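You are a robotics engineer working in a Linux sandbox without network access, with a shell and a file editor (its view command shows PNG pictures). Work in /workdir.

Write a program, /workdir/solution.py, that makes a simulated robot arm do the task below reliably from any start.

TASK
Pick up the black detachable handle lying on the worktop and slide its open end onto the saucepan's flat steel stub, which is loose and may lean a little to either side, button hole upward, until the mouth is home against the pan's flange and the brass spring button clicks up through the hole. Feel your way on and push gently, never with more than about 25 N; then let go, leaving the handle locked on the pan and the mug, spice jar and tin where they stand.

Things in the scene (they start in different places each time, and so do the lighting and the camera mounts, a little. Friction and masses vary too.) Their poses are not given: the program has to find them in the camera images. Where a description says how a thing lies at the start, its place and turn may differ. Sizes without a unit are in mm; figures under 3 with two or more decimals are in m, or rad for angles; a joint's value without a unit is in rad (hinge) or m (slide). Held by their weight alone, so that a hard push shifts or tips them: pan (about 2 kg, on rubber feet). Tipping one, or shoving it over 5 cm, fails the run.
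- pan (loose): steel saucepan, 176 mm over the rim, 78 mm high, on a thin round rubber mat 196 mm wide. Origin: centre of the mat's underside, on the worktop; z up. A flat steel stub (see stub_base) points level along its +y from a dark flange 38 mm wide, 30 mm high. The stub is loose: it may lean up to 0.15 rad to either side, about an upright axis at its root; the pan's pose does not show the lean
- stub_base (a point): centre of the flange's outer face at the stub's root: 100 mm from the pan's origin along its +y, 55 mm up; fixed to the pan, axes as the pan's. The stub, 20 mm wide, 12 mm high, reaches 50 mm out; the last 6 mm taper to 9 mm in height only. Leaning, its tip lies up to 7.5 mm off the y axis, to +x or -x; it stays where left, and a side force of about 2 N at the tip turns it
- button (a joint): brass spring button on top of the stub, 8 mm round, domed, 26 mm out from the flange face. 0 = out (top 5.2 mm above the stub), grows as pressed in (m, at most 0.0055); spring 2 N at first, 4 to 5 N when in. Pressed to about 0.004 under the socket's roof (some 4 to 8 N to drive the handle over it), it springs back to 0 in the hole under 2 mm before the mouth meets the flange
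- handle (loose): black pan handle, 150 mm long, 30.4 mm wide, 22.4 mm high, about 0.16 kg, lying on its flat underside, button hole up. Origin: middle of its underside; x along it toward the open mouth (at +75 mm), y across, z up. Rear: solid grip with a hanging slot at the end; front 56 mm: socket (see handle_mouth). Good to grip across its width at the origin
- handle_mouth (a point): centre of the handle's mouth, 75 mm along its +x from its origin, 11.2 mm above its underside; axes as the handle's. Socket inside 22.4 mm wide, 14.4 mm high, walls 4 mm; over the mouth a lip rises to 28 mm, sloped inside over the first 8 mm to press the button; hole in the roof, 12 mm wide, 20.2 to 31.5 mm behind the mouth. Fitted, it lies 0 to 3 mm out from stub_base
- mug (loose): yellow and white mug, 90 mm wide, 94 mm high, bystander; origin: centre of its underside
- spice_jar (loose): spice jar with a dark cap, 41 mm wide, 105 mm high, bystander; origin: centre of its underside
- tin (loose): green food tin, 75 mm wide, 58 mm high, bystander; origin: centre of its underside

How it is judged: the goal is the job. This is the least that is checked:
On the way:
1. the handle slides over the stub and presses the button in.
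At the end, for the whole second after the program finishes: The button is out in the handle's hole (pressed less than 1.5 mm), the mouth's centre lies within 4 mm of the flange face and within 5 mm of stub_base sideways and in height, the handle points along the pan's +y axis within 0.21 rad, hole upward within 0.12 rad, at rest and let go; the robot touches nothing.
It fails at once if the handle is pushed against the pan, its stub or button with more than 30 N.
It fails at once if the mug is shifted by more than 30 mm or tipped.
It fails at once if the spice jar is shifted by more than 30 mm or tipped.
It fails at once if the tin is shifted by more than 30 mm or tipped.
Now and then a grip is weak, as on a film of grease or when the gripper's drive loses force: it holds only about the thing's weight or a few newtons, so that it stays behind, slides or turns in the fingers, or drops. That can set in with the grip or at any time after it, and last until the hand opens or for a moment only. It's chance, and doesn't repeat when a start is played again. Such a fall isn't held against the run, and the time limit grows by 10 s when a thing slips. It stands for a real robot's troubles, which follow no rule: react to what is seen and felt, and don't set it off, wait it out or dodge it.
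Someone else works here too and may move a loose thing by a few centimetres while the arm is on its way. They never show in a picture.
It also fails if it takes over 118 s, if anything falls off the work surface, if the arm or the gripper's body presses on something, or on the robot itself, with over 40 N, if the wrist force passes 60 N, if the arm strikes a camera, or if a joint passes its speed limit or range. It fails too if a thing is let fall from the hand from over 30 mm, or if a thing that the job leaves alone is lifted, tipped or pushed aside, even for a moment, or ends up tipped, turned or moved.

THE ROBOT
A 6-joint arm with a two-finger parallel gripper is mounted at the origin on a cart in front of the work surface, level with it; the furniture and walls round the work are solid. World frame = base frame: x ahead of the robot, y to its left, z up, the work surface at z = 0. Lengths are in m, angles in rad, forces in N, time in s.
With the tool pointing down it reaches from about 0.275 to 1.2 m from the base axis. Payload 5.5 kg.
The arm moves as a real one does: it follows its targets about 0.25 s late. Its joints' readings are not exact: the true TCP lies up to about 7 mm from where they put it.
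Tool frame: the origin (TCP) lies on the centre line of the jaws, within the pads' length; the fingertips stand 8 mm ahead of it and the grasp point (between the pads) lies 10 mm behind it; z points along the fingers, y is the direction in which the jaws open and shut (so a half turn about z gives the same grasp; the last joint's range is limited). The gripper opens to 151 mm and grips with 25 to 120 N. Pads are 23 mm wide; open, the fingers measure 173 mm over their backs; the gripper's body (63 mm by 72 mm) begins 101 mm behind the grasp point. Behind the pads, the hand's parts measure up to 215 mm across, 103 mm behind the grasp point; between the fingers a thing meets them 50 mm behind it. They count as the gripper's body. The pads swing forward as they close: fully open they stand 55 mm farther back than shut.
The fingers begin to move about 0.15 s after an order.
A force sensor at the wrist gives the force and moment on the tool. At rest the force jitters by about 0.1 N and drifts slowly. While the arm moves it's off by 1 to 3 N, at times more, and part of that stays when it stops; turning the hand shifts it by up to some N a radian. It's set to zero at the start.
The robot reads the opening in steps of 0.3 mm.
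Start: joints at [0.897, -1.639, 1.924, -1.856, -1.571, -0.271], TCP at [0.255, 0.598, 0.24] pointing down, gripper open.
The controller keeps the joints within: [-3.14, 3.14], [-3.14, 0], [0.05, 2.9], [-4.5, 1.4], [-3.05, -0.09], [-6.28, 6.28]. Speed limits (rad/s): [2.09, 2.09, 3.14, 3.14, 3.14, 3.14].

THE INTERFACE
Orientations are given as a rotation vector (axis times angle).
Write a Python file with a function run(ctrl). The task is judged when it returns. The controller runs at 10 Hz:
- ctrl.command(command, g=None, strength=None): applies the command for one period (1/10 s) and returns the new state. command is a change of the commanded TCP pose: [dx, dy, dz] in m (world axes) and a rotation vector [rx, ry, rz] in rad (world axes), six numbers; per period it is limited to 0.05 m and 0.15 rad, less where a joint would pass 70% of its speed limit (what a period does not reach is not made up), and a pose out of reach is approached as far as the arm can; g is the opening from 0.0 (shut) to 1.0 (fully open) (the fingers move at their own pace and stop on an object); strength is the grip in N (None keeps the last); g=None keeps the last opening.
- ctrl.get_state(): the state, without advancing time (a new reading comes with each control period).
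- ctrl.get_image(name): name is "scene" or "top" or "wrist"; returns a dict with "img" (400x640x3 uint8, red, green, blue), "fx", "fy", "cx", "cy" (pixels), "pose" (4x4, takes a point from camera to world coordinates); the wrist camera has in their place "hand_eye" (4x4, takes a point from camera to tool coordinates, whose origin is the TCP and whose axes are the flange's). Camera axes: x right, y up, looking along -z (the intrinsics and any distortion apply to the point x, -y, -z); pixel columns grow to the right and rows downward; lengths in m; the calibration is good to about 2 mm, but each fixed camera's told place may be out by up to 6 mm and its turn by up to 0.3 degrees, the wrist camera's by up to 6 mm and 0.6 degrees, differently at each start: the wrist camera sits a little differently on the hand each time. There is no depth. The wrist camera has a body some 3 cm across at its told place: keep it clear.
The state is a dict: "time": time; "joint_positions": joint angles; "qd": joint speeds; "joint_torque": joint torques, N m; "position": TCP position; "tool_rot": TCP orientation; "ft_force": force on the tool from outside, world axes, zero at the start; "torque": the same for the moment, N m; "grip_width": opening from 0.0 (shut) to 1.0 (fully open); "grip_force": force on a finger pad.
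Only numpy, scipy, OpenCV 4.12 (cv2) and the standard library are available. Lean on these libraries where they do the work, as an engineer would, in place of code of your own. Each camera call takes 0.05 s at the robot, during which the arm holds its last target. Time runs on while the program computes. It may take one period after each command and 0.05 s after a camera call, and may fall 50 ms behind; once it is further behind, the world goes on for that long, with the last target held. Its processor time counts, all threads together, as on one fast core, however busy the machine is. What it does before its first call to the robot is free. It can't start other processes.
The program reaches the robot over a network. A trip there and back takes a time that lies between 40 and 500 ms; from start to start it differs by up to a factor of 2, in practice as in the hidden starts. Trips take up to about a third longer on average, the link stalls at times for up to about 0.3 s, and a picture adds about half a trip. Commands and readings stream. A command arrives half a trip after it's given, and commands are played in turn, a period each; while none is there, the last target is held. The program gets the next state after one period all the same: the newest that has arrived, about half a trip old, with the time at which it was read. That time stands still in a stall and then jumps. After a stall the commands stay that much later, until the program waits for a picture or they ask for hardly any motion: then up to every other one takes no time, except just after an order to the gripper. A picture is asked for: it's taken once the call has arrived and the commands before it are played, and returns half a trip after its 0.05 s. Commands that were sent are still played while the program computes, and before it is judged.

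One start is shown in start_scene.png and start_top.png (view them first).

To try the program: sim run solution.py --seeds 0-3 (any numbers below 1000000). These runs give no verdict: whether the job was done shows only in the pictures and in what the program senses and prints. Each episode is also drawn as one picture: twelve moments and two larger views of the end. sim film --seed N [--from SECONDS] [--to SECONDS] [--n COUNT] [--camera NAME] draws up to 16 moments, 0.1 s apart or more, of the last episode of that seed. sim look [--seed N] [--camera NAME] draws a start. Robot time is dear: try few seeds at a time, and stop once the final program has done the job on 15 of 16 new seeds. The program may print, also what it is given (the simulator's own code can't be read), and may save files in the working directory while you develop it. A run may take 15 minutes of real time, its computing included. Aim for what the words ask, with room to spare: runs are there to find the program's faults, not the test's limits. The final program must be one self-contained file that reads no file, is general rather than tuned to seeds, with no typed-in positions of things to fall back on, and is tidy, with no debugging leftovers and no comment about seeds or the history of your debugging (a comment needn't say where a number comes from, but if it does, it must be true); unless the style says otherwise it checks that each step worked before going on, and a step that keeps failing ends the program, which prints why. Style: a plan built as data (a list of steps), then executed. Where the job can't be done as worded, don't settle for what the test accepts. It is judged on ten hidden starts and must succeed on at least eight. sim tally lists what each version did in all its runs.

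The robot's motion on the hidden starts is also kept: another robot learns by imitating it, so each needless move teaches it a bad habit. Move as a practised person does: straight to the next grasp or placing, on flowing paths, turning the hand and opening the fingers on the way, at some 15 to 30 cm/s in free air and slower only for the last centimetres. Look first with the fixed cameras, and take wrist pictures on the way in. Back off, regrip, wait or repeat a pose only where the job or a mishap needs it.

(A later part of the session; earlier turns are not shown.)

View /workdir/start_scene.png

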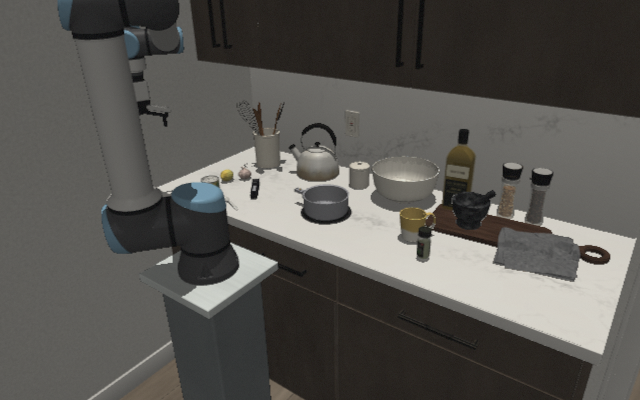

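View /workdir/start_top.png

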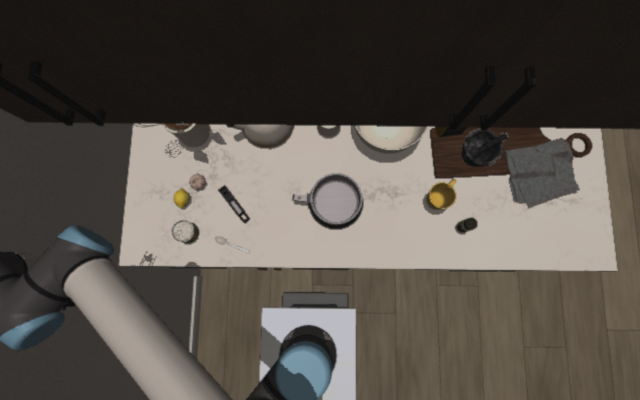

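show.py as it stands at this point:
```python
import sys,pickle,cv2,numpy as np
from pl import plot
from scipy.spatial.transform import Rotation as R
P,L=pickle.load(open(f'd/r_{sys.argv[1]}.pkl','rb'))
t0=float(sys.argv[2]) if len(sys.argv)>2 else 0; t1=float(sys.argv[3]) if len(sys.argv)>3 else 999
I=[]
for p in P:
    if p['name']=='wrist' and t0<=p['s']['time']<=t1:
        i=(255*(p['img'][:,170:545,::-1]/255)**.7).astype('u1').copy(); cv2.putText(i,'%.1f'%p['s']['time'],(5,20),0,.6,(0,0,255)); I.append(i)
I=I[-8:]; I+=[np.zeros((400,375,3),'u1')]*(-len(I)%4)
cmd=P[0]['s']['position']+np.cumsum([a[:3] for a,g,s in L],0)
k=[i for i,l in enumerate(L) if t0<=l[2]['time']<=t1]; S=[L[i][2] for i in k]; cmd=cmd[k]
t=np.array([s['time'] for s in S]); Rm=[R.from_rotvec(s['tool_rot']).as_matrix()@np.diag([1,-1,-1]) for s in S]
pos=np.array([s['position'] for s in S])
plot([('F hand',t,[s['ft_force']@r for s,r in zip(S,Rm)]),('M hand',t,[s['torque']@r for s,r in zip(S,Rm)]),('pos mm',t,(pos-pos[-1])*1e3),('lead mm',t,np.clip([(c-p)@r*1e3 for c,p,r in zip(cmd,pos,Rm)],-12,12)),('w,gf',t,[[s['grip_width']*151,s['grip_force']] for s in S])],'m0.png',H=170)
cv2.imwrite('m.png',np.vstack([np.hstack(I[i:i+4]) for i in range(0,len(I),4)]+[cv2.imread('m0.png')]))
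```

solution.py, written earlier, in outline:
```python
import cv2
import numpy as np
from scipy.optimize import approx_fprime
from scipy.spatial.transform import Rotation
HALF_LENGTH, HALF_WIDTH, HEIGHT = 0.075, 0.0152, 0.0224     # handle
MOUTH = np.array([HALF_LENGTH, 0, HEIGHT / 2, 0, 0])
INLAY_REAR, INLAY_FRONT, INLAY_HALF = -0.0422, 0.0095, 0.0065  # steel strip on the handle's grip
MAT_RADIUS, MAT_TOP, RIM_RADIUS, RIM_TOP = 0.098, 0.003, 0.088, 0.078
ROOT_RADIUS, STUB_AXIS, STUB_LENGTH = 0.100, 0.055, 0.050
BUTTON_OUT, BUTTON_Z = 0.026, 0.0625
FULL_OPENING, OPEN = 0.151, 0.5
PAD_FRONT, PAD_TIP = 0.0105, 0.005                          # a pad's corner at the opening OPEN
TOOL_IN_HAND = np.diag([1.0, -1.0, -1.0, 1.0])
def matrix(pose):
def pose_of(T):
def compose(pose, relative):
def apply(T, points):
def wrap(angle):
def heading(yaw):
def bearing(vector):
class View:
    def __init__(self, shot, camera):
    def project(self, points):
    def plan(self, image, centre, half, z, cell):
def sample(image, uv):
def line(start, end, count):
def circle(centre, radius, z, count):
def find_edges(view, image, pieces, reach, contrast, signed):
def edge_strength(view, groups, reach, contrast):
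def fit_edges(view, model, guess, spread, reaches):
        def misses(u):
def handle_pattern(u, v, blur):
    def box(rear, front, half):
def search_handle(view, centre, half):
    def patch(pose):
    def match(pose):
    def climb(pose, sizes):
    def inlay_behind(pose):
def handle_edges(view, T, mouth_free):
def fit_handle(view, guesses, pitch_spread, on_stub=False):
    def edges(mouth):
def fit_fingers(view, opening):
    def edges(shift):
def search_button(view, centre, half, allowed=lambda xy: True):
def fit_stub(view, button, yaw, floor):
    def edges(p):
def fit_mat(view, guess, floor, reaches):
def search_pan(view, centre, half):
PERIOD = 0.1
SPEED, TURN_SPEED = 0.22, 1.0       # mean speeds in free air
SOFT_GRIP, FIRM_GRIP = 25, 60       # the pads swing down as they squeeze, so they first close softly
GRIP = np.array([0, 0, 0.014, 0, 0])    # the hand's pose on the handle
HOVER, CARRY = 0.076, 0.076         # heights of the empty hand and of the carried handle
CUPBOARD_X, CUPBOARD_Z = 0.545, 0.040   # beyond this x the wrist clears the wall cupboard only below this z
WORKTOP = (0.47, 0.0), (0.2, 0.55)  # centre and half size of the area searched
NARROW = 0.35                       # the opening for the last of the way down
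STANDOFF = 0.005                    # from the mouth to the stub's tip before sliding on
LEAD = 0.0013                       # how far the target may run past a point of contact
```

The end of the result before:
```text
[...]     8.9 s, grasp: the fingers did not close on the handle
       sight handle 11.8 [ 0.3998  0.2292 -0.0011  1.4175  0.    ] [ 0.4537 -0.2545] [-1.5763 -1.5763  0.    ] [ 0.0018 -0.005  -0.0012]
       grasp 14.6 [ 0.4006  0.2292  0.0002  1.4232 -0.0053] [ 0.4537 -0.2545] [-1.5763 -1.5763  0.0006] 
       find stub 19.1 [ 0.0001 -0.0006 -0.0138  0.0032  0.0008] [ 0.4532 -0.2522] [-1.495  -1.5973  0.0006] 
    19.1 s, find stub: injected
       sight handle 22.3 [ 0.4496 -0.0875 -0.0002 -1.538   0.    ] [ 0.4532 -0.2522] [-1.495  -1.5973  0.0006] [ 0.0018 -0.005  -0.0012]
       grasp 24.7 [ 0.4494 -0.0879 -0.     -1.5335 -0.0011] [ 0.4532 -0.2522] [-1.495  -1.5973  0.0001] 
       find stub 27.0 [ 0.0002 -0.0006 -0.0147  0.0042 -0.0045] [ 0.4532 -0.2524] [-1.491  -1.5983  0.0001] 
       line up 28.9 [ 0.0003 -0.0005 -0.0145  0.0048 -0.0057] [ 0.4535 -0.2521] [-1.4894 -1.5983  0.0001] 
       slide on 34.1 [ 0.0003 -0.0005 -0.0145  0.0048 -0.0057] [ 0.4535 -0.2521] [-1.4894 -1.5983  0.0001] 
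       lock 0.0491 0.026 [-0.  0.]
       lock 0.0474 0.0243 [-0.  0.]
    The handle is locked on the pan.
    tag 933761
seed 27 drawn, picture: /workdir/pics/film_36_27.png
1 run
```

```bash
cd /workdir; python3 show.py 933761 0 15
```

View /workdir/m.png

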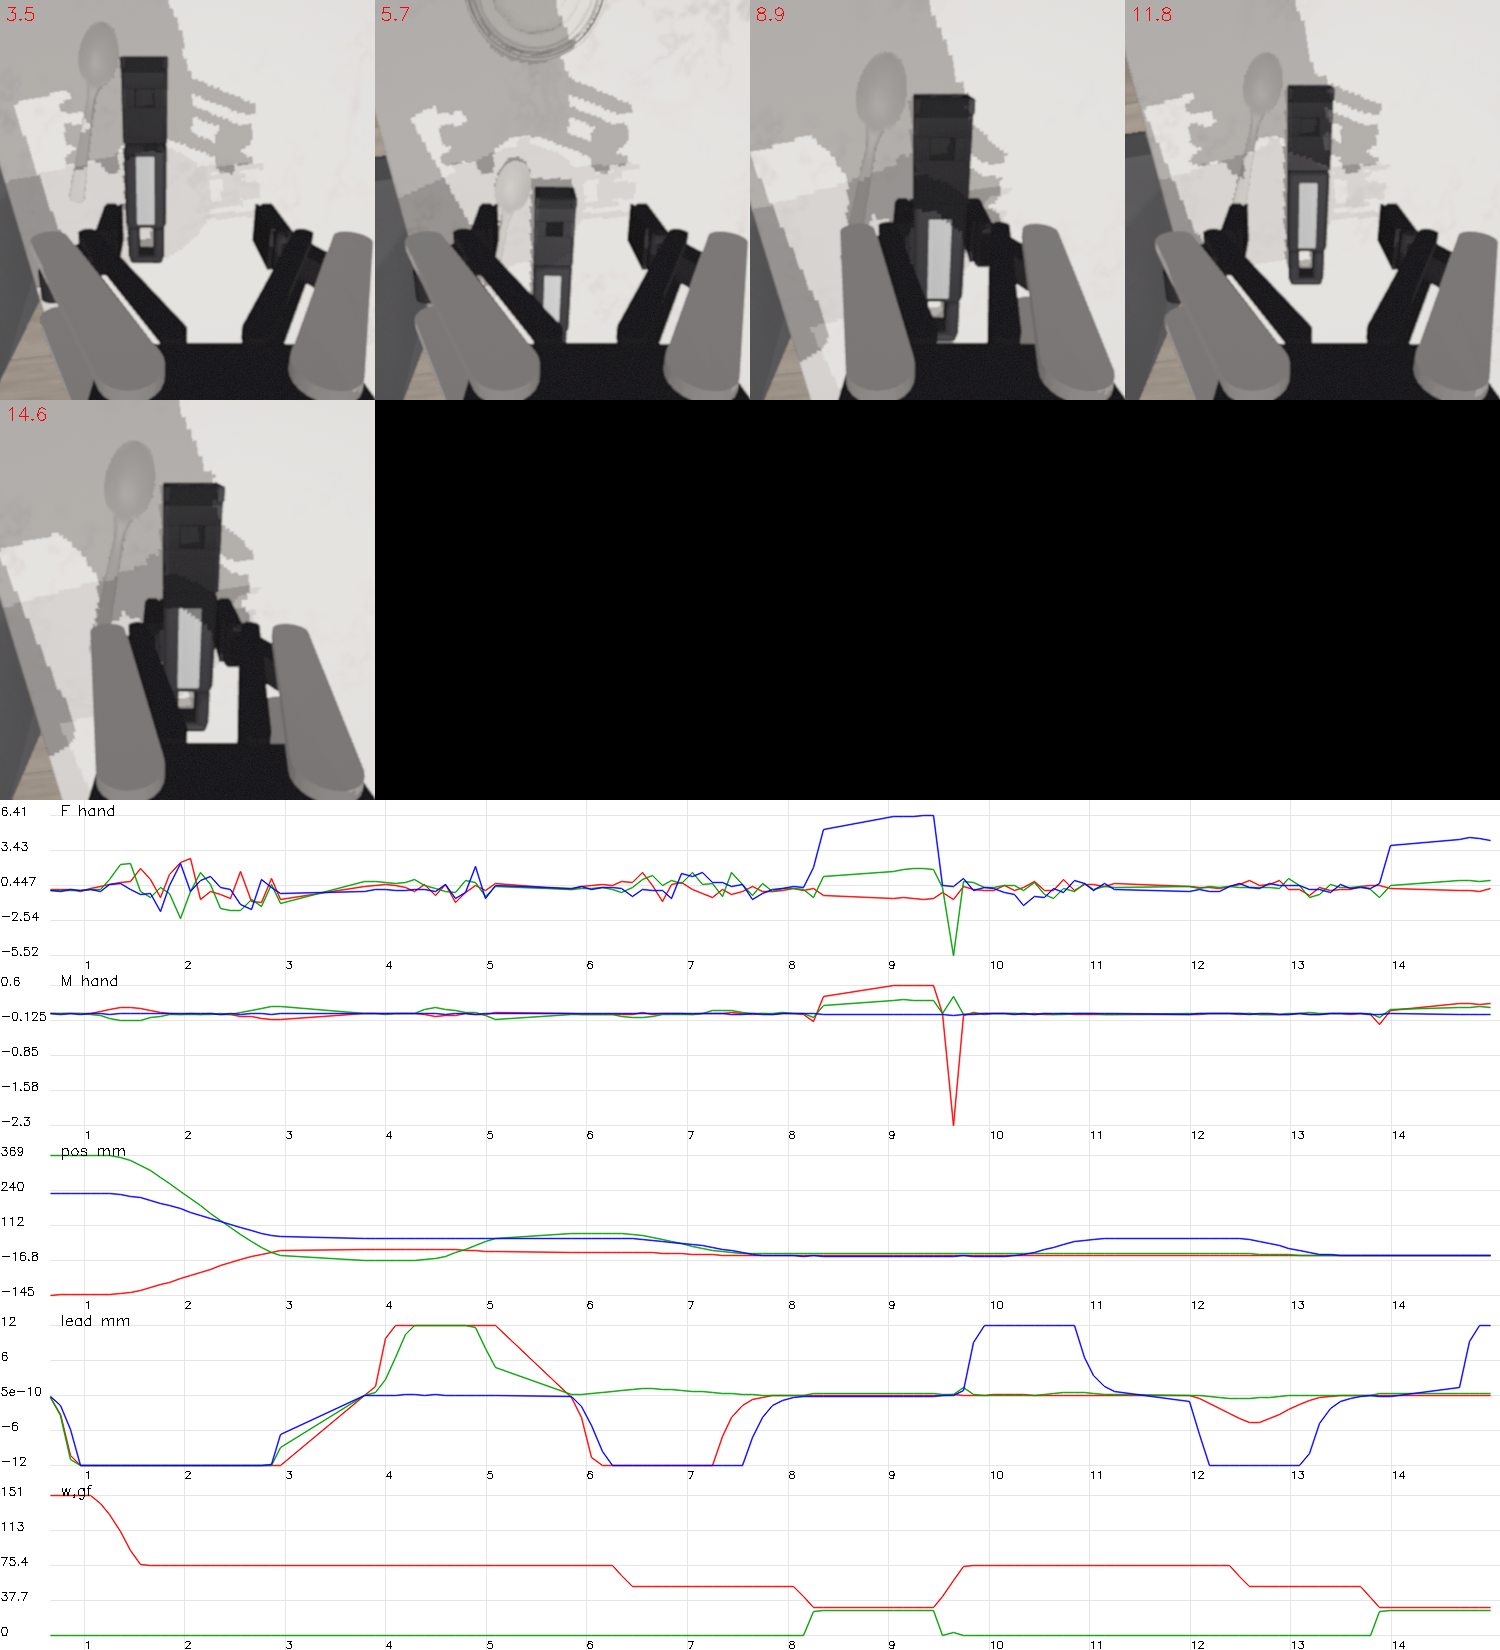

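```bash
cd /workdir; cat > t13.py <<'E'
from solution import *
import solution,pickle
np.set_printoptions(precision=4,suppress=True,linewidth=200)
P,L=pickle.load(open('d/r_933761.pkl','rb'))
o=solution.fit_edges
def f(*a):
    r=o(*a); print('   fit',np.array(a[2]),*r); return r
for p in P[1:3]:
    he=TOOL_IN_HAND@p['hand_eye']; solution.fit_edges=o; sh=fit_fingers(View(p,he),.5); print(sh); he[:3,3]-=sh
    T=np.eye(4);T[:3,:3]=Rotation.from_rotvec(p['s']['tool_rot']).as_matrix();T[:3,3]=p['s']['position'];H=T@TOOL_IN_HAND
    v=View(p,H@he); r=search_handle(v,H[:2,3],(.1,.1)); print(H[:3,3],np.array(r)); solution.fit_edges=f
    print(fit_handle(v,r,.002))
E
python3 t13.py
```

```text
[ 0.0017 -0.005  -0.0014]
[0.423  0.2112 0.0761] [[0.409  0.2862 0.     7.6856 0.    ]
 [0.409  0.2912 0.     4.544  0.    ]
 [0.385  0.2302 0.     4.2636 0.    ]
 [0.383  0.2332 0.     1.122  0.    ]]
   fit [ 0.3964  0.2173  0.0112 -1.7392 -0.    ] [ 0.3971  0.2171  0.0068 -1.7288 -0.    ] [0.9375 0.     0.    ]
   fit [ 0.4155  0.3008  0.0112  1.122  -0.    ] [0.4158 0.3015 0.0126 1.1829 0.    ] [0.125  0.1667 0.1765]
   fit [ 0.3524  0.1626  0.0112 -2.0196 -0.    ] [ 0.3526  0.1672  0.012  -2.0325  0.    ] [0.125  0.0833 0.0588]
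None
[ 0.0016 -0.0051 -0.0017]
[0.412  0.3098 0.076 ] [[0.4    0.2388 0.     1.4164 0.    ]
 [0.4    0.2368 0.     4.544  0.    ]
 [0.413  0.3148 0.     4.53   0.    ]
 [0.413  0.3148 0.     7.6716 0.    ]]
   fit [ 0.4116  0.3129  0.0112  1.4164 -0.    ] [0.4111 0.3091 0.0083 1.4178 0.0001] [0.9375 0.9167 0.5882]
[ 0.3997  0.235  -0.0029  1.4178  0.0001]
```

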